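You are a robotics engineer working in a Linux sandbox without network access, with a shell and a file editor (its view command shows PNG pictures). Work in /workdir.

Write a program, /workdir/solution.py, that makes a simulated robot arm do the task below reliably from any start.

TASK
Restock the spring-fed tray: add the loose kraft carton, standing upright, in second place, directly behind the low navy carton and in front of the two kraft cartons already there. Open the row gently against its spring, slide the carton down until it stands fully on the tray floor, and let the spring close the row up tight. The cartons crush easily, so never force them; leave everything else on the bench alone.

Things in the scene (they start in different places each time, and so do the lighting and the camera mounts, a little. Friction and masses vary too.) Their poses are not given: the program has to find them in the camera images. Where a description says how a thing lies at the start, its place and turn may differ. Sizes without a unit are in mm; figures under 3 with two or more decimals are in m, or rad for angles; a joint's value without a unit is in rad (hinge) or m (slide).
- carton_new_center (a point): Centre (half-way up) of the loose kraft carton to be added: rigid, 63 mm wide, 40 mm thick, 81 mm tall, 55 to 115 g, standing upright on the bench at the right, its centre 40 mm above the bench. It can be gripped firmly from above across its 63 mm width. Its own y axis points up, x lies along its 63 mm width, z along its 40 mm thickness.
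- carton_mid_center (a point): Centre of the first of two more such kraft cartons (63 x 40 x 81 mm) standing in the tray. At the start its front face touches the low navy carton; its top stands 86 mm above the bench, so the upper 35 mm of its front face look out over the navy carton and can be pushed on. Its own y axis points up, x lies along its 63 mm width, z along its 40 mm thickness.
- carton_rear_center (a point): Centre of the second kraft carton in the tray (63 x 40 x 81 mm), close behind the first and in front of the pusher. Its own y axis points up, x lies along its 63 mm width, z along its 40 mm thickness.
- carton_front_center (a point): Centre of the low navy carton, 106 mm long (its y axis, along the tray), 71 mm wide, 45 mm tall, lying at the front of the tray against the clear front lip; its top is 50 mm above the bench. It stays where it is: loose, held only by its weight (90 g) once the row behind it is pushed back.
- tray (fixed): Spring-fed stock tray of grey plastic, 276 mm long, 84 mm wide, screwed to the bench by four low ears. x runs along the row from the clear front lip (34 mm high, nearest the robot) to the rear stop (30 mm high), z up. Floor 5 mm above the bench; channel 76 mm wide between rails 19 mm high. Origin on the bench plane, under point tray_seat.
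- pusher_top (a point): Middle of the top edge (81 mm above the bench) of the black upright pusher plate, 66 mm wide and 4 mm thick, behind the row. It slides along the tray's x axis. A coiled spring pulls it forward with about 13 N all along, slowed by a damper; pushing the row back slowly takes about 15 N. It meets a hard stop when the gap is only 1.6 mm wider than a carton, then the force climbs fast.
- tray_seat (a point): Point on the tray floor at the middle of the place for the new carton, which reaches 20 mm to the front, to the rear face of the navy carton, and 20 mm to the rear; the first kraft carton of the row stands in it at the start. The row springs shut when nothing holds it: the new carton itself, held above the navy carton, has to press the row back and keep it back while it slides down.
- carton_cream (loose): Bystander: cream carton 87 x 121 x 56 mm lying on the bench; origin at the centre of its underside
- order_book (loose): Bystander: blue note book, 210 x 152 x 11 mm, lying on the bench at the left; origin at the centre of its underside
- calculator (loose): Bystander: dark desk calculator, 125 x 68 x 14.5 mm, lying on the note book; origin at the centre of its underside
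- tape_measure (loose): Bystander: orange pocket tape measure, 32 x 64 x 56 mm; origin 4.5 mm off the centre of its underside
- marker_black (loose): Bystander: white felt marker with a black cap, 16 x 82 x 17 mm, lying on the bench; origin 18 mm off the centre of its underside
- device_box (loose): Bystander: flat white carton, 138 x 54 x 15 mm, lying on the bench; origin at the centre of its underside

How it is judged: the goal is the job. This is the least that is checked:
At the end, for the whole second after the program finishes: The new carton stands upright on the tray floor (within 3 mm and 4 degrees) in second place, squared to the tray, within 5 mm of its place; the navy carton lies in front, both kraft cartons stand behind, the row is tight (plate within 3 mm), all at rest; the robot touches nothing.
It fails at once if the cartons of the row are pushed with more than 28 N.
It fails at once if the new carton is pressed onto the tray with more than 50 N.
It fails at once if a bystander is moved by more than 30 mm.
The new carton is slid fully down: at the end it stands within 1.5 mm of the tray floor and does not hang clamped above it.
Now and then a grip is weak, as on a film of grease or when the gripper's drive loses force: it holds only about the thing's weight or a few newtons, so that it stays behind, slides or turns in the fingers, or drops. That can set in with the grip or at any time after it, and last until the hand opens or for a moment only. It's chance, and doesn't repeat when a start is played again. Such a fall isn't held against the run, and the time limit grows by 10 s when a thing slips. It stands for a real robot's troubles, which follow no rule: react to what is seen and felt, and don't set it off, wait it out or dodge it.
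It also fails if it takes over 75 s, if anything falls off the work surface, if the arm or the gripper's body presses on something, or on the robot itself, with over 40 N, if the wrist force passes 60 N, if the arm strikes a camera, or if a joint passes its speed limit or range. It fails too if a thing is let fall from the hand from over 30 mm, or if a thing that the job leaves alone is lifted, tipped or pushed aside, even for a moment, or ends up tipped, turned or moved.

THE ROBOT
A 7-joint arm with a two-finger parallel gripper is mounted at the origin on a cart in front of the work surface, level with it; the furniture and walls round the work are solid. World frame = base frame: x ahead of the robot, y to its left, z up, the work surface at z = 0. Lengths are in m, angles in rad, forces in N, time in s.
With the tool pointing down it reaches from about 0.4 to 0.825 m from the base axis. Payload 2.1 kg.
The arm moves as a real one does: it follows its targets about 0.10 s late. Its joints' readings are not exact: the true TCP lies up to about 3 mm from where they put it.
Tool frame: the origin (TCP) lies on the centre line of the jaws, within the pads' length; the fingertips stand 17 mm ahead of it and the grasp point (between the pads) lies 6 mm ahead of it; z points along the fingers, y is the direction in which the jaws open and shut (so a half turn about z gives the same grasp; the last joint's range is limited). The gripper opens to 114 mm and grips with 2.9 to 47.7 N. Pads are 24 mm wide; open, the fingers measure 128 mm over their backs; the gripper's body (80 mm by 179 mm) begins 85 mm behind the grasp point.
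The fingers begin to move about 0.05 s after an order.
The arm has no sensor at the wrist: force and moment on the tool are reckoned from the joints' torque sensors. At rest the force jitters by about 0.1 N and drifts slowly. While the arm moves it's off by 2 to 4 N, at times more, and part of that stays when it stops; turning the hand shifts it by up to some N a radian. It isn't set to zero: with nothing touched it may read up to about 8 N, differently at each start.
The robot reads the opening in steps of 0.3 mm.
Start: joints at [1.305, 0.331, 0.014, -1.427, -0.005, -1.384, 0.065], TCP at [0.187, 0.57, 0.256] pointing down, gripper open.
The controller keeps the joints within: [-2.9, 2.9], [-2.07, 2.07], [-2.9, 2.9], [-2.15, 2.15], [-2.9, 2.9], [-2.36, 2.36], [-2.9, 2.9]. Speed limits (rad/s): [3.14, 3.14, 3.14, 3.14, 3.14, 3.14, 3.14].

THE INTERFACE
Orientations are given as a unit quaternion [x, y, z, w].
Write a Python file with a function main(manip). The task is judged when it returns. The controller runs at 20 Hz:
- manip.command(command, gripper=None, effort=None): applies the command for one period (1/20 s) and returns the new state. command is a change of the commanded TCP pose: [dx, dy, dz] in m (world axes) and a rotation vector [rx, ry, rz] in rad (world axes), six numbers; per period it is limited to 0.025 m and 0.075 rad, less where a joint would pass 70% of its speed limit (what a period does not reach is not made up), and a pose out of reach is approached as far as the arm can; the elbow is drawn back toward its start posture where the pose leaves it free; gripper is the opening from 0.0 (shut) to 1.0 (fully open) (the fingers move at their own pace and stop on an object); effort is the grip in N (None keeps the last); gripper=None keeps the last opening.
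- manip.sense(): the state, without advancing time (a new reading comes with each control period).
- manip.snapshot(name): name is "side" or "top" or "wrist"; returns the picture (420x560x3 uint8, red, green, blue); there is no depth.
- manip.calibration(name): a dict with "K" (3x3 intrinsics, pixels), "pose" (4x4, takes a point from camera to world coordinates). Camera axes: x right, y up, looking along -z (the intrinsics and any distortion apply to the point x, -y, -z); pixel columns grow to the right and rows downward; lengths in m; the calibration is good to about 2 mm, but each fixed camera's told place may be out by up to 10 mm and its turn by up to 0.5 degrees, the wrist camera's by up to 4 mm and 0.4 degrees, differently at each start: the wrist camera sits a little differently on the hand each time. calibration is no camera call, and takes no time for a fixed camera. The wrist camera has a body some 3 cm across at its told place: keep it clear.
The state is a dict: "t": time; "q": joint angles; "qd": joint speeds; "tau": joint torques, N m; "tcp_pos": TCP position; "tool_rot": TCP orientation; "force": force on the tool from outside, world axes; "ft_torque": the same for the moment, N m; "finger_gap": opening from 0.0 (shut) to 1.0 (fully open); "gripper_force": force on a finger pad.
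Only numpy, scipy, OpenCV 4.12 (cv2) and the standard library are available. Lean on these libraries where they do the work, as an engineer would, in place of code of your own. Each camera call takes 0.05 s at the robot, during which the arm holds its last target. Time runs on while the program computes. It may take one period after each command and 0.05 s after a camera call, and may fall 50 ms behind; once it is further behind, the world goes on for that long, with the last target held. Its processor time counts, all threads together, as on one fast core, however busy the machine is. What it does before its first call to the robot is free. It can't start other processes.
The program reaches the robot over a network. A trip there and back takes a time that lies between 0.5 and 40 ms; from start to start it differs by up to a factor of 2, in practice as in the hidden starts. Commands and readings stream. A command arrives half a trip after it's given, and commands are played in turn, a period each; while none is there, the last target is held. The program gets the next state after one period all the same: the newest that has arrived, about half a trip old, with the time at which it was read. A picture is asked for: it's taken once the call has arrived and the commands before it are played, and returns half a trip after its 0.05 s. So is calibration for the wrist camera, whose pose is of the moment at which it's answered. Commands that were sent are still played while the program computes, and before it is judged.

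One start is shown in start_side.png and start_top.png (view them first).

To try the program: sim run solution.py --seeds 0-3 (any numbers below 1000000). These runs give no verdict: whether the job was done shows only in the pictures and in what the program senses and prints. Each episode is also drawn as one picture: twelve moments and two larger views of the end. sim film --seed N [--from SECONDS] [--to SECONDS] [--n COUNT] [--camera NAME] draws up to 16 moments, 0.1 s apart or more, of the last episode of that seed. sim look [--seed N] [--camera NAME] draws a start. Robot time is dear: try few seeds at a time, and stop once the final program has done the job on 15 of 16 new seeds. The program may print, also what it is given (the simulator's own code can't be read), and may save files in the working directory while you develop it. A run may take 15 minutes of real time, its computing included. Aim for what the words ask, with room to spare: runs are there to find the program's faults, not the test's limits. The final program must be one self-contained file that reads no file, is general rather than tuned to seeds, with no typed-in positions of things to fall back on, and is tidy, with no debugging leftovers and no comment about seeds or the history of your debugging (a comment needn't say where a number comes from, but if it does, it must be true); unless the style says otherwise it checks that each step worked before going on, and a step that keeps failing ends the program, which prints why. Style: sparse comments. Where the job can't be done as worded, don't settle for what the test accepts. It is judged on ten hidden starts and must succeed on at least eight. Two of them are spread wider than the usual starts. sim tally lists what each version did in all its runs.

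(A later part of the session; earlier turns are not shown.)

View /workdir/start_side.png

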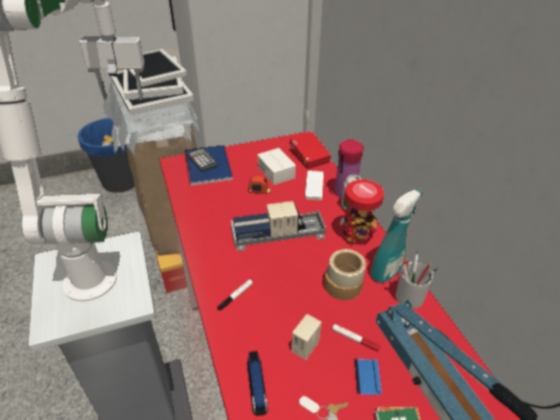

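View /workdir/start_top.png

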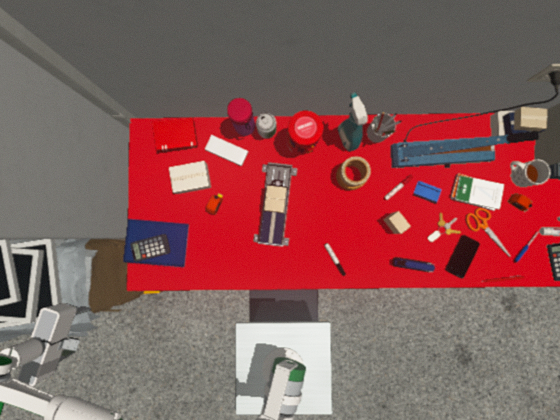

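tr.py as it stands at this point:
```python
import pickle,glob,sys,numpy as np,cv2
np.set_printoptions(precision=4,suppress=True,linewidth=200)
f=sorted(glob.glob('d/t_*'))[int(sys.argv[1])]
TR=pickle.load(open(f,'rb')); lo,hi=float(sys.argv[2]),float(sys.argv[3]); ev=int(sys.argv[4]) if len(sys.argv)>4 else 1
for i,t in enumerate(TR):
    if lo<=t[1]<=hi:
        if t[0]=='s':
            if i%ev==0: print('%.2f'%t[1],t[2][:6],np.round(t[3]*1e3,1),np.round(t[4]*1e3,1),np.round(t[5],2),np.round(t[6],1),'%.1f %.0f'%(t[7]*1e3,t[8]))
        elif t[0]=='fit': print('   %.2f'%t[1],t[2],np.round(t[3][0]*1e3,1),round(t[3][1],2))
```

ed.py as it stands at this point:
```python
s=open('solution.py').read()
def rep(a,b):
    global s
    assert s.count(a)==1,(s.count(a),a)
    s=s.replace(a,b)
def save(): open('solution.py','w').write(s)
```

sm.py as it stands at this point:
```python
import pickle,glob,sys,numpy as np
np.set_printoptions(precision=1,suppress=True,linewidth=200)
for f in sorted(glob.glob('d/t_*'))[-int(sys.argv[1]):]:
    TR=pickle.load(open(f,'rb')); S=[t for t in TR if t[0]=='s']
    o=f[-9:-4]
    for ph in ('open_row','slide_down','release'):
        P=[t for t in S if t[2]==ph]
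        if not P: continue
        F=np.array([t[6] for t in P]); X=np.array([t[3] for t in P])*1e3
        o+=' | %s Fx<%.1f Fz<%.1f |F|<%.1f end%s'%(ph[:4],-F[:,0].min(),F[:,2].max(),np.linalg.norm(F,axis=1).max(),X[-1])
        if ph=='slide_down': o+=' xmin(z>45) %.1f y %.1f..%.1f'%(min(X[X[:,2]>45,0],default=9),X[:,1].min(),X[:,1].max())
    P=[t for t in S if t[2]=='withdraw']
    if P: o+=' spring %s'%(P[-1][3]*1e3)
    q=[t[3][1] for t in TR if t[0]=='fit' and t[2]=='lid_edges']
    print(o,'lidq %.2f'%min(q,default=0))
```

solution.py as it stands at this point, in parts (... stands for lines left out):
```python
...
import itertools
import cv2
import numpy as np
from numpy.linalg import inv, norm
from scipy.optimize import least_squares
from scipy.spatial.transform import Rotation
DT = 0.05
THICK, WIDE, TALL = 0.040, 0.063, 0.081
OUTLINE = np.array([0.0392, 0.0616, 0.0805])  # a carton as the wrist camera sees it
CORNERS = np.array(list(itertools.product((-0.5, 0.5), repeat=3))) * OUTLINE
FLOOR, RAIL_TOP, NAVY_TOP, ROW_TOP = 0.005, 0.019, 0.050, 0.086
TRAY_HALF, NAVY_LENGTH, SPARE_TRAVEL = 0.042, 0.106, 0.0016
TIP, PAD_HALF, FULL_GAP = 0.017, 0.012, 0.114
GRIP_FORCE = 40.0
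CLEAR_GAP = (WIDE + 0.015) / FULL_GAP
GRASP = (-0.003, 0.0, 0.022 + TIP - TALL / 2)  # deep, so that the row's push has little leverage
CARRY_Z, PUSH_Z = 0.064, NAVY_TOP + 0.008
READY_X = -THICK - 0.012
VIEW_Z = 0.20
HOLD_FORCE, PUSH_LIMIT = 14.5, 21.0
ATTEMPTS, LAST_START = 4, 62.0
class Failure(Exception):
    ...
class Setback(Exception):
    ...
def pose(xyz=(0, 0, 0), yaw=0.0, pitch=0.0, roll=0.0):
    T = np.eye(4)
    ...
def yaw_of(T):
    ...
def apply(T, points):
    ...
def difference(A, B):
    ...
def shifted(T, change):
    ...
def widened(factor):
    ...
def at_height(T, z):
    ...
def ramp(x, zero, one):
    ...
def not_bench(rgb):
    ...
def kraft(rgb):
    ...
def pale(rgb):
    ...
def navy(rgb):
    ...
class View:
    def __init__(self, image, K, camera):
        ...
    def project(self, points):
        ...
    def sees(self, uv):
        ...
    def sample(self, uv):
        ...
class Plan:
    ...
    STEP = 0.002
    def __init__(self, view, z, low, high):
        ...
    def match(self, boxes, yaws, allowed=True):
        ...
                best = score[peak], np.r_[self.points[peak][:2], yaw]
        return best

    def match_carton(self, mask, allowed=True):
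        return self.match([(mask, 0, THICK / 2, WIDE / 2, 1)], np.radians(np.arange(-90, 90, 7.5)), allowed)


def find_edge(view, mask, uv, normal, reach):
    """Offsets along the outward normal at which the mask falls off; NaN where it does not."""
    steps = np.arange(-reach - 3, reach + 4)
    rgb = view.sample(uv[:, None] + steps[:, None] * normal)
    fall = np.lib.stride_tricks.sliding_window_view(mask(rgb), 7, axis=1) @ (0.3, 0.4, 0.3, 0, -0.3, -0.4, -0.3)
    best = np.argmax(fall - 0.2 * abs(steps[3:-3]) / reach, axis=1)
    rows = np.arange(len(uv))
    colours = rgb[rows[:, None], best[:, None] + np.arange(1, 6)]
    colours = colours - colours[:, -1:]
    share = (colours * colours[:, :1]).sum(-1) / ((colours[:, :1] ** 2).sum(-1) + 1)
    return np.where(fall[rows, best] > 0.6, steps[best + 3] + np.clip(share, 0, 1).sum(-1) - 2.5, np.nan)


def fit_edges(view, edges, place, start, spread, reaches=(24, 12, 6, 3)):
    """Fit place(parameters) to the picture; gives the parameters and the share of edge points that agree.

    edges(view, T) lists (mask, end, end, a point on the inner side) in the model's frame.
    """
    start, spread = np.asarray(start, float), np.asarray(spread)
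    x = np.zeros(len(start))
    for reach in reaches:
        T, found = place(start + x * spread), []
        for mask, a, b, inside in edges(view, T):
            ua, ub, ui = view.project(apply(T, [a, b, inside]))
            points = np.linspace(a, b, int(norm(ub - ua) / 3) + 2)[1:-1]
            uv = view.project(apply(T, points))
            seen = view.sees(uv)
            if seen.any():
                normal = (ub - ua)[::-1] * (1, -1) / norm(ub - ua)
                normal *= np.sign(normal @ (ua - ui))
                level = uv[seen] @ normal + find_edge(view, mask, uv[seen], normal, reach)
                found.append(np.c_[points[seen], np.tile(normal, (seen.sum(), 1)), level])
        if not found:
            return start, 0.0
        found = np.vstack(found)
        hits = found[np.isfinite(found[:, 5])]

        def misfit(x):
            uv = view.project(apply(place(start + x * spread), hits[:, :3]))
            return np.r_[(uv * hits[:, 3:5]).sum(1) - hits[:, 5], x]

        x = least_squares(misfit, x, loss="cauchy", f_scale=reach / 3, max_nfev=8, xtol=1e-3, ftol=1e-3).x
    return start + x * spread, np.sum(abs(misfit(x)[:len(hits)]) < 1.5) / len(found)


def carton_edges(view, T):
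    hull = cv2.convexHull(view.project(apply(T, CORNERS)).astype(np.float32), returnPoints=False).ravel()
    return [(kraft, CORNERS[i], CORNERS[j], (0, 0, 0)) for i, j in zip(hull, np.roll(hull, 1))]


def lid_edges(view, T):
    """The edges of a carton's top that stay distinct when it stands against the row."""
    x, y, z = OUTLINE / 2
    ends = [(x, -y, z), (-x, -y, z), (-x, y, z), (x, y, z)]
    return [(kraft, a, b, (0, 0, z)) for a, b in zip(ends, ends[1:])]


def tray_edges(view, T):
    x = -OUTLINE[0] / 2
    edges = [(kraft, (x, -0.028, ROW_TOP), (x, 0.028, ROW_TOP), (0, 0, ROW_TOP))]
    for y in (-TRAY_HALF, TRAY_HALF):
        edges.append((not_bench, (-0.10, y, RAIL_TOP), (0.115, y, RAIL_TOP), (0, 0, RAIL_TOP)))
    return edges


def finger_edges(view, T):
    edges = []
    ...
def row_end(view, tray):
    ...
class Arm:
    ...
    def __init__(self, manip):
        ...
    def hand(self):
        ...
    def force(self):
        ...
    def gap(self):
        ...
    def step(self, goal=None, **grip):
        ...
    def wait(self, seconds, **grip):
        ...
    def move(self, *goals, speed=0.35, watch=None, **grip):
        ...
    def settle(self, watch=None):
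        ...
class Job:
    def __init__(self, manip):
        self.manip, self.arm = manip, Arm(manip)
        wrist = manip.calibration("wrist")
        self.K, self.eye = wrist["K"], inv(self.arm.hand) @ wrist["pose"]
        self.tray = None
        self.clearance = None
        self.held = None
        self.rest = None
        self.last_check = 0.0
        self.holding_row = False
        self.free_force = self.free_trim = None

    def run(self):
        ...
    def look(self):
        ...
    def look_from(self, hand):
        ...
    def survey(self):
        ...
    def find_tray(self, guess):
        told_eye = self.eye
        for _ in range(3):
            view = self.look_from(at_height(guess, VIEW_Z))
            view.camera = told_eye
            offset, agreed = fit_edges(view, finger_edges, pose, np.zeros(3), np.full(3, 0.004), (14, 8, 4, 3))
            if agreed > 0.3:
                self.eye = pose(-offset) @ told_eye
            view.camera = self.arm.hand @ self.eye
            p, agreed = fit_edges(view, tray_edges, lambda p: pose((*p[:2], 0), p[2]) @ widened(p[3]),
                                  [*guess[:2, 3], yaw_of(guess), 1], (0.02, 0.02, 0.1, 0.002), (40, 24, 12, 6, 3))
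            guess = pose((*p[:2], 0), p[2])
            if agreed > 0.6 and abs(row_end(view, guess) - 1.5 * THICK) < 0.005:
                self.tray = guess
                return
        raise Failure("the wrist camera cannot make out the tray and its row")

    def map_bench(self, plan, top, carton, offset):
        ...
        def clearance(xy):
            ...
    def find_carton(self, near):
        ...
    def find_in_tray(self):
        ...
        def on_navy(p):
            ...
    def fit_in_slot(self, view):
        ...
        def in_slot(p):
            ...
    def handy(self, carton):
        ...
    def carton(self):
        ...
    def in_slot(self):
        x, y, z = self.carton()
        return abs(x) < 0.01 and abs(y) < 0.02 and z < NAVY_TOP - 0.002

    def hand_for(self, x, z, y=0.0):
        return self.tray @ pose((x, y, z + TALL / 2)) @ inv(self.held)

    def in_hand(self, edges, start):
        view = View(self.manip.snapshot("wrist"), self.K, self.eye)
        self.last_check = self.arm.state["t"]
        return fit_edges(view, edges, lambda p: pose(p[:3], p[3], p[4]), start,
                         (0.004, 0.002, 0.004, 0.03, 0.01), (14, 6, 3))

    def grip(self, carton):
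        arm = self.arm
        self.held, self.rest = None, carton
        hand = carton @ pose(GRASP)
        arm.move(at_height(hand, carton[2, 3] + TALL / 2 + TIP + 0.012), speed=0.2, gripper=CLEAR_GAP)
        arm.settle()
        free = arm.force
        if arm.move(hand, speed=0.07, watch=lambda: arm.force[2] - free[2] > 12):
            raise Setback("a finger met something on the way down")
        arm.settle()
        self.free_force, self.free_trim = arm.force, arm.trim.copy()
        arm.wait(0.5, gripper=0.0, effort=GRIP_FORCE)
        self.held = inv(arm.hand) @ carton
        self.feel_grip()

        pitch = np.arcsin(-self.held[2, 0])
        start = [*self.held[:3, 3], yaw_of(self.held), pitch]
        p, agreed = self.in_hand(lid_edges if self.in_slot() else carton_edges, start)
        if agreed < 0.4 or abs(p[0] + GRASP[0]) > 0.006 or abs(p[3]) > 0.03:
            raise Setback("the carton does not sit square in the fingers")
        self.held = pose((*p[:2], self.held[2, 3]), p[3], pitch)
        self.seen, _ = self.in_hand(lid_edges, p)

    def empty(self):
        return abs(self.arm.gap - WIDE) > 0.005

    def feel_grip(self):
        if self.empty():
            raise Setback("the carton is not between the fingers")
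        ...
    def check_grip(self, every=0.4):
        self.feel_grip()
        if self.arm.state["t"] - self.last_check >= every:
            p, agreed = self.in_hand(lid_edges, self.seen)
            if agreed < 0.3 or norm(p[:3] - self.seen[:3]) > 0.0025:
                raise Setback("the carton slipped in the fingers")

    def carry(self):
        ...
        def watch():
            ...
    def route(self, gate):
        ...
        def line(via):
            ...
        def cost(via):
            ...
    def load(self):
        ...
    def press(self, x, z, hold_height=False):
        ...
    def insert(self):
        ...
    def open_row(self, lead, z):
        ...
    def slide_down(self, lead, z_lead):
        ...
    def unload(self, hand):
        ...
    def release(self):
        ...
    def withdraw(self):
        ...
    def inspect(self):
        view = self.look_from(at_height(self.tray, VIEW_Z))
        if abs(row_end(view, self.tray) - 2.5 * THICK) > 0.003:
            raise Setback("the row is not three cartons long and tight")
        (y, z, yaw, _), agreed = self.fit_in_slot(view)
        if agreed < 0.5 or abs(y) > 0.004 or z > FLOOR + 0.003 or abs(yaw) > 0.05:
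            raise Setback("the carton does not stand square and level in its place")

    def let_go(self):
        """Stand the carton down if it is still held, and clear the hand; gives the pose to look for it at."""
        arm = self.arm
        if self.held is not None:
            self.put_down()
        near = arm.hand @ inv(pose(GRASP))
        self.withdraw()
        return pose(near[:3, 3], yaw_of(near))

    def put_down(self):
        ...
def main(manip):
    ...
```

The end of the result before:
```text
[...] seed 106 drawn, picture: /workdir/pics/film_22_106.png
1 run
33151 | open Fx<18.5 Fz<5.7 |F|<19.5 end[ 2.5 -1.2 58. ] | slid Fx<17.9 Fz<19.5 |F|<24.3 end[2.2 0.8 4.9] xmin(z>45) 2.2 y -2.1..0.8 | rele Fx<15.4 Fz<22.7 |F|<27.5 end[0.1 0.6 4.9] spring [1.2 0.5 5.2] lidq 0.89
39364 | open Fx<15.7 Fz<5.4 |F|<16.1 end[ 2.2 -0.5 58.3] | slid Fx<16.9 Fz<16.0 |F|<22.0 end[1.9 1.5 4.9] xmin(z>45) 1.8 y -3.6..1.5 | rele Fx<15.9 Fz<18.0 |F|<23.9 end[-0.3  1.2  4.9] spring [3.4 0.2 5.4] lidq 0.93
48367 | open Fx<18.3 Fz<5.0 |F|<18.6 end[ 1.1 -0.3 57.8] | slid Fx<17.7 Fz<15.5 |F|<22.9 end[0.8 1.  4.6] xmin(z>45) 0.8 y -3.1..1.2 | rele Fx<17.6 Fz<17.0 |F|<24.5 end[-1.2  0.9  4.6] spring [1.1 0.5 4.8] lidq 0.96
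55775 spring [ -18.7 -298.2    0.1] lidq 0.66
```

```bash
cd /workdir; python3 tr.py -1 8.8 9.8 9;python3 tr.py -1 18.8 19.5 9; cat > v8.py <<'E'
import pickle,glob,sys
from solution import *
log,shots,cal=pickle.load(open(sorted(glob.glob('d/r_*'))[-1],'rb'))
A=[];B=[]
g=lambda m:cv2.cvtColor(np.uint8(m*255),cv2.COLOR_GRAY2BGR)
for n,im,s in [s for s in shots if 8.8<s[2]['t']<9.9][-3:]:
    v=View(im,np.eye(3),np.eye(4))
    A.append(cv2.resize(im[200:,130:430,::-1],None,fx=2,fy=2));B.append(cv2.resize(g(kraft(v.rgb))[200:,130:430],None,fx=2,fy=2))
    print(im[395:420:2,230].tolist(),im[350,140:170:3].tolist())
cv2.imwrite('m1.png',np.vstack([np.hstack(A),np.hstack(B)]))
E
python3 v8.py
```

View /workdir/m1.png

```text
   8.90 carton_edges [ 2.6  0.1  0.9  3.5 -4. ] 0.81
   8.90 lid_edges [ 7.9  1.5  7.4  4.1 -2.8] 0.68
9.11 carry [ -19.5 -298.8    0.3] [ -21.5 -296.8   -2.3] [  0.02  -0.04 -64.81] [-1.6 -1.2 -1.9] 63.2 40
   9.11 lid_edges [ 7.9  1.5  7.4  4.  -1.8] 0.68
   9.32 lid_edges [ 7.9  1.5  7.4  4.  -3.2] 0.66
   9.53 lid_edges [ 7.9  1.5  7.3  4.1 -3. ] 0.66
   9.73 lid_edges [ 2.5 -0.   0.9  3.4 -2.2] 0.69
   18.81 carton_edges [ 3.   0.1  0.1 -0.1 -5.2] 0.81
   18.81 lid_edges [ 8.5  1.6  6.9 -0.  -3.9] 0.67
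   19.02 lid_edges [ 8.5  1.6  6.9  0.1 -3.6] 0.66
   19.23 lid_edges [ 8.5  1.6  6.9  0.  -3. ] 0.66
   19.44 lid_edges [ 2.8  0.  -0.   0.2 -2.4] 0.72
[[238, 227, 206], [237, 227, 205], [237, 228, 206], [238, 229, 208], [237, 227, 208], [239, 229, 210], [239, 229, 209], [238, 230, 210], [228, 183, 161], [218, 60, 68], [219, 65, 72], [218, 62, 70], [218, 61, 70]] [[91, 84, 86], [91, 86, 87], [92, 87, 88], [90, 84, 87], [98, 99, 89], [98, 101, 91], [96, 98, 88], [77, 76, 70], [147, 136, 121], [179, 167, 149]]
[[236, 226, 205], [236, 226, 204], [235, 226, 204], [236, 227, 206], [236, 226, 206], [237, 227, 208], [237, 227, 207], [237, 230, 210], [227, 181, 160], [217, 60, 68], [218, 64, 71], [217, 61, 70], [217, 61, 69]] [[90, 84, 86], [90, 85, 86], [90, 84, 87], [90, 83, 87], [97, 100, 90], [97, 102, 90], [96, 99, 89], [75, 76, 68], [148, 138, 123], [140, 130, 116]]
[[234, 224, 201], [234, 224, 201], [234, 225, 201], [235, 226, 204], [235, 224, 204], [235, 225, 205], [235, 225, 204], [236, 227, 206], [204, 178, 158], [145, 48, 51], [148, 52, 54], [148, 49, 53], [148, 47, 52]] [[88, 82, 85], [88, 82, 85], [89, 84, 86], [88, 82, 86], [94, 96, 87], [96, 98, 89], [92, 95, 85], [77, 76, 70], [146, 136, 121], [145, 135, 121]]
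```

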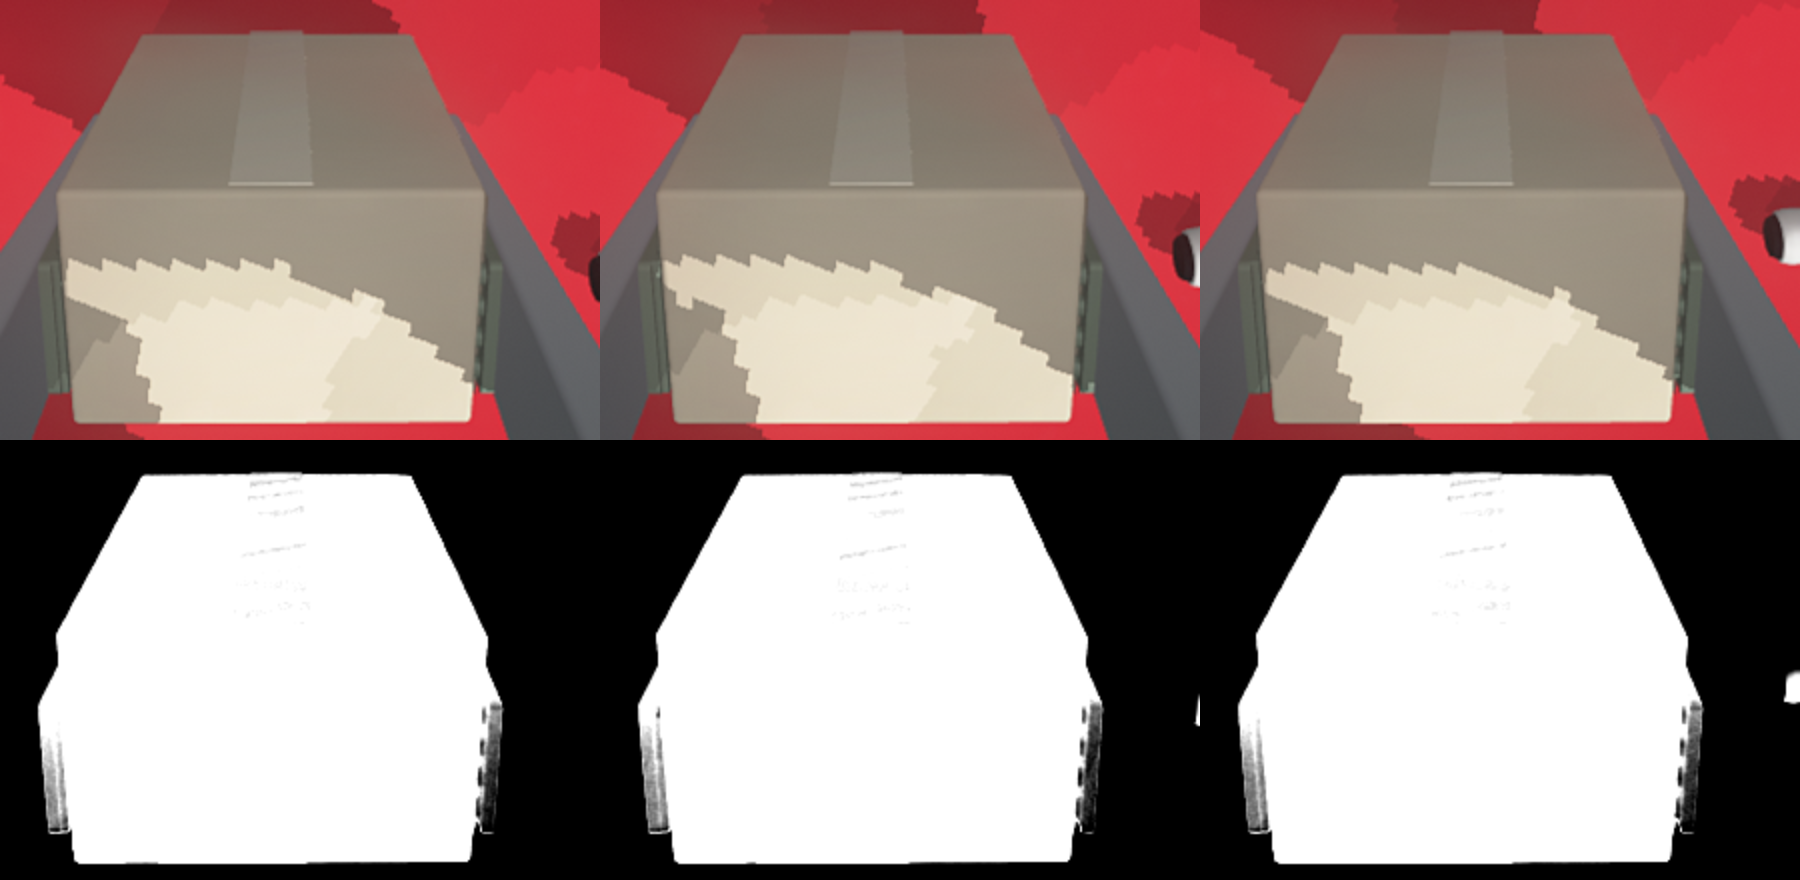

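```bash
cd /workdir; python3 - <<'E'
from ed import *
a=s.index("def find_edge("); b=s.index("def carton_edges")
rep(s[a:b],'''def find_edge(view, mask, uv, normal, reach):
    """Offsets along the outward normal at which the mask ends; NaN where it does not.

    In a short search a plain step in colour also counts, as the backdrop may pass the mask too.
    """
    steps = np.arange(-reach - 3, reach + 4)
    rgb = view.sample(uv[:, None] + steps[:, None] * normal)
    inner, outer = mask(rgb[:, :-4]), mask(rgb[:, 4:])
    fall = inner - outer
    if reach <= 8:
        contrast = norm(rgb[:, :-4] - rgb[:, 4:], axis=-1) / norm(rgb[:, :-4], axis=-1)
        fall = np.maximum(fall, 0.8 * inner * ramp(contrast, 0, 0.25))
    fall = (fall[:, :-2] + fall[:, 1:-1] + fall[:, 2:]) / 3
    best = np.argmax(fall - 0.1 * abs(steps[3:-3]) / reach, axis=1)
    rows = np.arange(len(uv))
    colours = rgb[rows[:, None], best[:, None] + np.arange(1, 6)]
    colours = colours - colours[:, -1:]
    share = (colours * colours[:, :1]).sum(-1) / ((colours[:, :1] ** 2).sum(-1) + 1)
    return np.where(fall[rows, best] > 0.55, steps[best + 3] + np.clip(share, 0, 1).sum(-1) - 2.5, np.nan)


def trace(view, edges, T, reach):
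    """For each edge in view: model points, their pixels, the outward normal, and the offsets found.

    edges(view, T) lists (mask, end, end, a point on the inner side) in the model's frame.
    """
    for mask, a, b, inside in edges(view, T):
        ua, ub, ui = view.project(apply(T, [a, b, inside]))
        points = np.linspace(a, b, int(norm(ub - ua) / 3) + 2)[1:-1]
        uv = view.project(apply(T, points))
        seen = view.sees(uv)
        if seen.any():
            normal = (ub - ua)[::-1] * (1, -1) / norm(ub - ua)
            normal *= np.sign(normal @ (ua - ui))
            yield points[seen], uv[seen], normal, find_edge(view, mask, uv[seen], normal, reach)


def fit_edges(view, edges, place, start, spread, reaches=(24, 12, 6, 3)):
    """Fit the pose place(parameters) to the picture; gives the parameters and the share of points that agree."""
    start, spread = np.asarray(start, float), np.asarray(spread)
    x = np.zeros(len(start))
    for reach in reaches:
        found = [np.c_[points, np.tile(normal, (len(uv), 1)), uv @ normal + offsets]
                 for points, uv, normal, offsets in trace(view, edges, place(start + x * spread), reach)]
        if not found:
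            return start, 0.0
        found = np.vstack(found)
        hits = found[np.isfinite(found[:, 5])]

        def misfit(x):
            uv = view.project(apply(place(start + x * spread), hits[:, :3]))
            return np.r_[(uv * hits[:, 3:5]).sum(1) - hits[:, 5], x]

        x = least_squares(misfit, x, loss="cauchy", f_scale=reach / 3, max_nfev=8, xtol=1e-3, ftol=1e-3).x
    return start + x * spread, np.sum(abs(misfit(x)[:len(hits)]) < 1.5) / len(found)


def lid_unmoved(view, T):
    return all(np.mean(abs(offsets) < 4) > 0.35 for *_, offsets in trace(view, lid_edges, T, 5))


''')
a=s.index("    def in_hand("); b=s.index("    def grip(")
rep(s[a:b],'''    def look_in_hand(self):
        self.last_check = self.arm.state["t"]
        return View(self.manip.snapshot("wrist"), self.K, self.eye)

    def choose_grasp(self, view):
        """As deep as still leaves the whole lid in the wrist picture; gives the hand's pose on the carton."""
        view.camera = self.eye
        for rise in np.arange(0, 0.008, 0.001):
            grasp = pose(np.add(GRASP, (0, 0, rise)))
            if view.project(apply(inv(grasp), OUTLINE * (-0.5, 0, 0.5)))[1] < len(view.rgb) - 12:
                break
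        return grasp

''')
rep("            if agreed > 0.6 and abs(row_end(view, guess) - 1.5 * THICK) < 0.005:\n                self.tray = guess\n","            if agreed > 0.6 and abs(row_end(view, guess) - 1.5 * THICK) < 0.005:\n                self.tray, self.grasp = guess, self.choose_grasp(view)\n")
rep("hand = carton @ pose(GRASP)","hand = carton @ self.grasp")
rep("arm.hand @ inv(pose(GRASP))","arm.hand @ inv(self.grasp)")
rep("        self.tray = None\n        self.clearance = None\n        self.held = None\n        self.rest = None\n","        self.tray = self.grasp = self.clearance = None\n        self.held = self.seen = self.rest = None\n")
a=s.index("        start = [*self.held[:3, 3]"); b=s.index("    def empty(")
rep(s[a:b],'''        p, agreed = fit_edges(self.look_in_hand(), lid_edges if self.in_slot() else carton_edges,
                              lambda p: pose(p[:3], p[3], pitch), [*self.held[:3, 3], yaw_of(self.held)],
                              (0.004, 0.002, 0.004, 0.03), (8, 8, 4, 3))
        if agreed < 0.5 or abs(p[0] + GRASP[0]) > 0.005 or abs(p[3]) > 0.03:
            raise Setback("the carton does not sit square in the fingers")
        self.seen = pose(p[:3], p[3], pitch)
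        self.held = at_height(self.seen, self.held[2, 3])

''')
rep('''        if self.arm.state["t"] - self.last_check >= every:
            p, agreed = self.in_hand(lid_edges, self.seen)
            if agreed < 0.3 or norm(p[:3] - self.seen[:3]) > 0.0025:
                raise Setback("the carton slipped in the fingers")
''','''        if self.arm.state["t"] - self.last_check >= every and not lid_unmoved(self.look_in_hand(), self.seen):
            raise Setback("the carton slipped in the fingers")
''')
save()
E
cat > replay.py <<'E'
import pickle,glob,sys
from solution import *
np.set_printoptions(precision=2,suppress=True,linewidth=200)
def hand(s):
    T=pose(s['tcp_pos']); T[:3,:3]=Rotation.from_quat(s['tool_rot']).as_matrix()*(1,-1,-1); return T
for f in sorted(glob.glob('d/t_*')):
    TR=pickle.load(open(f,'rb')); log,shots,cal=pickle.load(open(f.replace('t_','r_'),'rb'))
    c,s0=cal['wrist']; K=c['K']; eye=inv(hand(s0))@c['pose']
    W=[s for s in shots if s[0]=='wrist']
    off,q=fit_edges(View(W[0][1],K,eye),finger_edges,pose,np.zeros(3),np.full(3,.004),(14,8,4,3)); eye=pose(-off)@eye
    tp=[t[3][0] for t in TR if t[0]=='fit' and t[2]=='tray_edges'][0]; y=tp[3] if abs(tp[3])<.9 else tp[2]
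    v=View(W[0][1],K,hand(W[0][2])@eye)
    p,qt=fit_edges(v,tray_edges,lambda p: pose((*p[:2], 0), p[2]) @ widened(p[3]),[tp[0]+.015,tp[1]-.015,y+.07,1],(0.02, 0.02, 0.1, 0.002), (40, 24, 12, 6, 3))
    tray=pose((*p[:2],0),p[2])
    o=f[-9:-4]+' fq %.2f tray %s %.2f'%(q,(p[:3]-[tp[0],tp[1],y])*1e3,qt)
    ph=[t for t in TR if t[0]=='phase']
    end=min(t[1] for t in ph if t[2] in('let_go','release'))
    H=[w for w in W if w[2]['finger_gap']<.6 and w[2]['t']<end+.1]
    for e in (lid_edges,carton_edges):
        p,q=fit_edges(View(H[0][1],K,eye),e,lambda p:pose(p[:3],p[3]),[.0035,0,.0015,0],(0.004, 0.002, 0.004, 0.03), (8, 8, 4, 3)); o+=' %s %.2f'%(p*1e3,q)
    T=pose(p[:3],p[3])
    A=[[np.mean(abs(x[3])<4) for x in trace(View(w[1],K,eye),lid_edges,T,5)] for w in H]
    o+=' min %s last %s'%(np.min(A[:-1],0),np.array(A[-1]))
    if ph[-1][2]=='inspect':
        j=Job.__new__(Job); j.tray=tray; v=View(W[-1][1],K,hand(W[-1][2])@eye); r=j.fit_in_slot(v); o+=' slot %s %.2f'%(r[0][:3]*1e3,r[1])
    print(o)
E
python3 replay.py
```

```text
84660 fq 0.93 tray [ 0.26  0.18 -0.2 ] 0.98 [3.5  0.58 0.97 1.78] 0.97 [2.53 0.57 1.   1.33] 0.99 min [0.92 1.  ] last [1. 1.] slot [ 0.45  6.2  -1.65] 0.99
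95331 fq 0.93 tray [ 1.04 -0.06 -0.59] 0.98 [ 2.09  0.35 -1.32  0.39] 0.99 [ 2.09  0.38 -1.32  0.49] 1.00 min [0.95 1.   0.97] last [1. 1. 1.] slot [ 0.74  5.68 -0.57] 1.00
96374 fq 0.98 tray [ 1.11 -0.2  -0.06] 0.97 [ 2.51  0.65  0.3  -0.35] 1.00 [ 2.57  0.64  0.35 -0.45] 1.00 min [1. 1. 1.] last [1. 1. 1.] slot [ 0.23  6.07 -2.17] 1.00
96752 fq 0.86 tray [ 0.27 -0.04 -0.48] 0.85 [ 2.18 -0.05 -0.65  1.89] 1.00 [ 2.1  -0.03 -0.72  2.17] 1.00 min [1. 1. 1.] last [1. 1. 1.] slot [1.19 4.54 2.44] 1.00
99344 fq 0.95 tray [ 0.57  0.01 -0.85] 0.99 [2.84 0.54 0.09 0.81] 0.98 [2.87 0.53 0.13 1.23] 0.99 min [1. 1. 1.] last [1. 1. 1.]
00202 fq 0.94 tray [ 1.69 -0.01 -1.04] 0.96 [2.4  0.45 0.97 2.72] 1.00 [2.54 0.47 0.97 0.18] 1.00 min [1. 1.] last [1. 1.] slot [0.53 6.33 0.57] 1.00
01938 fq 0.95 tray [ 1.38 -0.09 -1.06] 0.96 [ 3.55  0.76 -0.27  0.55] 1.00 [ 3.37  0.74 -0.43  0.31] 1.00 min [1. 1. 1.] last [1. 1. 1.] slot [-1.42  5.89 -0.58] 0.88
21798 fq 0.95 tray [-0.03  0.05 -0.05] 0.99 [2.83 0.53 0.16 2.28] 0.99 [2.86 0.53 0.19 2.63] 0.99 min [1.   0.98 1.  ] last [0.97 0.   0.95]
31732 fq 0.94 tray [0.32 0.11 0.29] 0.96 [2.47 0.46 0.97 0.8 ] 1.00 [ 2.55  0.48  0.97 -0.09] 1.00 min [1. 1.] last [1. 1.] slot [0.33 5.85 0.98] 0.96
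39651 fq 0.95 tray [0.16 0.1  0.1 ] 0.96 [ 3.59  0.75 -0.28  1.5 ] 1.00 [ 3.4   0.73 -0.45  1.18] 1.00 min [1. 1. 1.] last [1. 1. 1.] slot [ 0.5   6.08 -5.31] 0.91
48312 fq 0.98 tray [0.19 0.13 0.05] 0.97 [ 2.51  0.64  0.28 -1.05] 1.00 [ 2.57  0.64  0.35 -0.94] 1.00 min [1. 1. 1.] last [0. 0. 0.] slot [ 0.15  6.54 -1.65] 0.99
72505 fq 0.93 tray [0.13 0.1  0.01] 0.98 [ 2.28  0.36 -1.33  1.77] 0.99 [ 2.33  0.38 -1.28  1.91] 1.00 min [0.97 1.   0.95] last [1. 1. 1.]
77485 fq 0.94 tray [0.31 0.11 0.28] 0.96 [2.48 0.46 0.97 0.6 ] 1.00 [ 2.54  0.49  0.95 -0.22] 1.00 min [1. 1.] last [1. 1.]
82354 fq 0.95 tray [0.15 0.1  0.08] 0.96 [ 3.59  0.75 -0.29  1.66] 1.00 [ 3.39  0.73 -0.46  1.2 ] 1.00 min [1. 1. 1.] last [1. 1. 1.]
33151 fq 0.97 tray [0.23 0.04 0.2 ] 0.98 [ 3.07  0.59 -0.18 -0.79] 1.00 [ 3.16  0.58 -0.1  -0.97] 1.00 min [1.   0.98 1.  ] last [1. 1. 1.] slot [0.18 5.08 1.98] 1.00
39364 fq 0.93 tray [0.25 0.21 0.41] 0.98 [ 2.29  0.22 -0.34  0.75] 0.96 [ 2.43  0.25 -0.22 -0.16] 0.95 min [1.   0.91 1.  ] last [1. 1. 1.] slot [1.56 4.93 1.44] 1.00
48367 fq 0.98 tray [0.19 0.1  0.16] 0.97 [ 1.64  0.2  -1.15 -4.91] 1.00 [ 1.82  0.2  -0.98 -5.23] 1.00 min [1. 1. 1.] last [1. 1. 1.] slot [ 0.53  6.58 -0.36] 1.00
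55775 fq 0.98 tray [0.11 0.09 0.18] 0.95 [ 2.32 -0.07  0.66  3.1 ] 0.99 [ 2.56 -0.    0.89  3.57] 0.96 min [0.92 1.   0.95] last [0.95 1.   0.95]
```

```bash
cd /workdir; sed -i 's/z > FLOOR + 0.003 or/z > FLOOR + 0.0035 or/' solution.py; cat solution.py dbg.py rec.py > run1.py; (sim run run1.py --seeds 106; sim run run1.py --seeds 10-16) | grep -v -e finger_edges -e row_end -e drawn | awk '!(/lid_edges/ && c++%4)'; python3 sm.py 8
```

```text
seed 106: ran (30.58 s, 0.37 s of it while the program computed)
  peaks (forces smoothed over 0.04 s; joint_speed as a share of its limit): {'wrist_N': 23.39, 'joint_speed': 0.24}
  printed:
    3.0 tray_edges [ 0.491   0.0788 -0.0143  0.9925] 0.95
    5.0 carton_edges [ 0.4672 -0.2202  0.0405 -1.1491] 1.0
    8.8 carton_edges [ 0.0026  0.0001 -0.001   0.0031] 1.0
    29.3 lid_edges [ 0.0002  0.0055 -0.0017  0.9973] 1.0
    the carton is seated and the row is closed
    /workdir/d/r_179921774043.pkl
    [(3.0, 'find_carton'), (5.0, 'grip'), (8.8, 'carry'), (13.8, 'open_row'), (18.9, 'slide_down'), (25.1, 'release'), (26.6, 'withdraw'), (28.3, 'inspect')]
1 run
seed 10: ran (30.02 s, 0.5 s of it while the program computed)
  peaks (forces smoothed over 0.04 s; joint_speed as a share of its limit): {'wrist_N': 22.58, 'joint_speed': 0.2}
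  printed:
    3.3 tray_edges [ 0.5684  0.0554 -0.2015  0.9955] 0.96
    4.9 carton_edges [ 0.51   -0.1901  0.0419 -0.2675] 1.0
    8.4 carton_edges [ 0.0024  0.0003 -0.0018 -0.0001] 1.0
    28.7 lid_edges [0.001  0.0047 0.0013 1.004 ] 0.93
    the carton is seated and the row is closed
    /workdir/d/r_179921780055.pkl
    [(3.3, 'find_carton'), (4.9, 'grip'), (8.4, 'carry'), (12.9, 'open_row'), (18.1, 'slide_down'), (24.5, 'release'), (26.0, 'withdraw'), (27.7, 'inspect')]
seed 11: ran (32.17 s, 0.69 s of it while the program computed)
  peaks (forces smoothed over 0.04 s; joint_speed as a share of its limit): {'wrist_N': 23.93, 'joint_speed': 0.4}
  printed:
    3.1 tray_edges [ 0.4441  0.1326 -0.2747  0.9917] 0.96
    5.1 carton_edges [ 0.4959 -0.2332  0.0412  0.159 ] 1.0
    8.6 carton_edges [ 0.0023  0.0008 -0.0023 -0.0045] 0.97
    30.8 lid_edges [-0.0015  0.0057 -0.0019  0.9971] 0.99
    the carton is seated and the row is closed
    /workdir/d/r_179921782682.pkl
    [(3.1, 'find_carton'), (5.1, 'grip'), (8.6, 'carry'), (15.3, 'open_row'), (20.4, 'slide_down'), (26.7, 'release'), (28.1, 'withdraw'), (29.8, 'inspect')]
seed 12: ran (33.44 s, 0.7 s of it while the program computed)
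  peaks (forces smoothed over 0.04 s; joint_speed as a share of its limit): {'wrist_N': 24.92, 'joint_speed': 0.24}
  printed:
    3.0 tray_edges [ 0.4559  0.1591 -0.186   0.9933] 0.97
    5.5 carton_edges [ 0.4559 -0.3425  0.0399  1.3004] 1.0
    9.5 carton_edges [ 0.0029  0.0001 -0.0032 -0.0004] 0.98
    32.1 lid_edges [ 0.0013  0.0062 -0.0011  0.9966] 1.0
    the carton is seated and the row is closed
    /workdir/d/r_179921780944.pkl
    [(3.0, 'find_carton'), (5.5, 'grip'), (9.5, 'carry'), (16.7, 'open_row'), (21.7, 'slide_down'), (27.9, 'release'), (29.3, 'withdraw'), (31.0, 'inspect')]
seed 13: ran (30.78 s, 0.51 s of it while the program computed)
  peaks (forces smoothed over 0.04 s; joint_speed as a share of its limit): {'wrist_N': 22.05, 'joint_speed': 0.23}
  printed:
    3.4 tray_edges [ 0.5309 -0.0218 -0.1355  0.9937] 0.95
    5.0 carton_edges [ 0.4858 -0.2579  0.0427 -0.8561] 0.98
    9.0 carton_edges [ 0.001   0.0004 -0.0034 -0.0021] 0.99
    29.4 lid_edges [-0.0013  0.0043  0.0004  1.0016] 0.91
    the carton is seated and the row is closed
    /workdir/d/r_179921780957.pkl
    [(3.4, 'find_carton'), (5.0, 'grip'), (9.0, 'carry'), (13.9, 'open_row'), (18.9, 'slide_down'), (25.3, 'release'), (26.7, 'withdraw'), (28.4, 'inspect')]
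seed 14: ran (31.57 s, 0.48 s of it while the program computed)
  peaks (forces smoothed over 0.04 s; joint_speed as a share of its limit): {'wrist_N': 23.48, 'joint_speed': 0.27}
  printed:
    3.6 tray_edges [ 0.5286 -0.0828  0.2235  0.9939] 0.95
    5.6 carton_edges [ 0.3565 -0.3005  0.0405 -1.0012] 1.0
    9.2 carton_edges [ 0.0022  0.0002 -0.0042  0.0005] 1.0
    30.3 lid_edges [0.001  0.0047 0.0045 1.0022] 0.94
    the carton is seated and the row is closed
    /workdir/d/r_179921785600.pkl
    [(3.6, 'find_carton'), (5.6, 'grip'), (9.2, 'carry'), (14.3, 'open_row'), (19.5, 'slide_down'), (26.0, 'release'), (27.5, 'withdraw'), (29.2, 'inspect')]
seed 15: ran (32.7 s, 0.68 s of it while the program computed)
  peaks (forces smoothed over 0.04 s; joint_speed as a share of its limit): {'wrist_N': 22.79, 'joint_speed': 0.25}
  printed:
    3.3 tray_edges [ 0.5036  0.0703 -0.2672  0.9943] 0.98
    5.8 carton_edges [ 0.4058 -0.3176  0.0395  1.185 ] 1.0
    9.8 carton_edges [ 0.0032  0.0001 -0.0043 -0.0016] 1.0
    31.4 lid_edges [ 0.0007  0.0058 -0.0016  0.9961] 1.0
    the carton is seated and the row is closed
    /workdir/d/r_179921789466.pkl
    [(3.3, 'find_carton'), (5.8, 'grip'), (9.8, 'carry'), (15.8, 'open_row'), (21.0, 'slide_down'), (27.2, 'release'), (28.7, 'withdraw'), (30.4, 'inspect')]
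seed 16: ran (33.14 s, 0.42 s of it while the program computed)
  peaks (forces smoothed over 0.04 s; joint_speed as a share of its limit): {'wrist_N': 22.39, 'joint_speed': 0.43}
  printed:
    3.2 tray_edges [ 0.4991  0.0482 -0.0843  0.9929] 0.99
    5.6 carton_edges [ 0.4898 -0.4612  0.0394  0.8758] 1.0
    9.5 carton_edges [ 0.0033  0.0006 -0.0057 -0.0034] 0.98
    31.8 lid_edges [-0.0003  0.0049  0.0009  0.9916] 1.0
    the carton is seated and the row is closed
    /workdir/d/r_179921787388.pkl
    [(3.2, 'find_carton'), (5.6, 'grip'), (9.5, 'carry'), (16.3, 'open_row'), (21.6, 'slide_down'), (27.7, 'release'), (29.1, 'withdraw'), (30.8, 'inspect')]
7 run
74043 | open Fx<15.2 Fz<5.0 |F|<15.3 end[ 1.6 -0.8 57.9] | slid Fx<17.0 Fz<15.2 |F|<21.1 end[ 1.2 -0.   4.1] xmin(z>45) 1.3 y -0.8..0.2 | rele Fx<15.1 Fz<18.2 |F|<23.7 end[-0.9 -0.1  4.1] spring [ 0.7 -0.1  4.6] lidq 1.00
80055 | open Fx<18.6 Fz<6.1 |F|<18.8 end[ 2.  -0.8 58.4] | slid Fx<19.0 Fz<16.2 |F|<22.5 end[1.6 0.6 5. ] xmin(z>45) 1.6 y -0.9..1.6 | rele Fx<16.2 Fz<17.0 |F|<23.5 end[-0.4  0.6  5.1] spring [2.2 0.4 5.6] lidq 0.93
80944 | open Fx<16.5 Fz<5.5 |F|<16.6 end[ 1.6 -0.9 58.1] | slid Fx<17.3 Fz<16.0 |F|<23.2 end[1.2 0.9 4.8] xmin(z>45) 1.3 y -1.0..1.8 | rele Fx<17.8 Fz<20.1 |F|<26.6 end[-1.   0.9  4.8] spring [1.6 1.5 5.4] lidq 1.00
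80957 | open Fx<17.8 Fz<5.7 |F|<17.9 end[ 1.8 -0.7 57.9] | slid Fx<18.1 Fz<15.8 |F|<22.0 end[ 1.4 -0.5  4.7] xmin(z>45) 1.4 y -0.7..-0.4 | rele Fx<16.2 Fz<17.8 |F|<24.0 end[-0.6 -0.4  4.8] spring [-0.6 -0.7  5.1] lidq 0.91
82682 | open Fx<17.0 Fz<5.5 |F|<17.7 end[ 1.6 -0.3 57.8] | slid Fx<18.0 Fz<16.3 |F|<22.7 end[ 1.2 -0.8  4.5] xmin(z>45) 1.1 y -1.6..3.1 | rele Fx<16.3 Fz<18.8 |F|<24.8 end[-0.8 -0.4  4.6] spring [-0.6 -2.1  3.8] lidq 0.99
85600 | open Fx<16.9 Fz<5.3 |F|<17.3 end[ 2.  -1.1 57.8] | slid Fx<16.7 Fz<16.8 |F|<23.9 end[1.7 0.9 5.1] xmin(z>45) 1.6 y -3.5..1.4 | rele Fx<17.0 Fz<19.6 |F|<26.1 end[-0.3  0.6  5.2] spring [-0.9  0.6  5.4] lidq 0.91
87388 | open Fx<17.2 Fz<5.6 |F|<17.3 end[ 2.3 -0.8 57.6] | slid Fx<18.6 Fz<14.0 |F|<20.8 end[1.9 0.1 4.8] xmin(z>45) 1.9 y -0.8..0.1 | rele Fx<15.8 Fz<15.6 |F|<22.2 end[-0.1  0.2  4.8] spring [ 0.6 -0.2  5.2] lidq 1.00
89466 | open Fx<17.5 Fz<5.1 |F|<17.6 end[ 2.2 -0.7 57.9] | slid Fx<17.3 Fz<13.5 |F|<20.6 end[1.7 0.5 4.7] xmin(z>45) 1.8 y -0.7..1.7 | rele Fx<16.7 Fz<16.4 |F|<23.3 end[-0.5  0.4  4.8] spring [2.7 1.4 5.2] lidq 0.99
```

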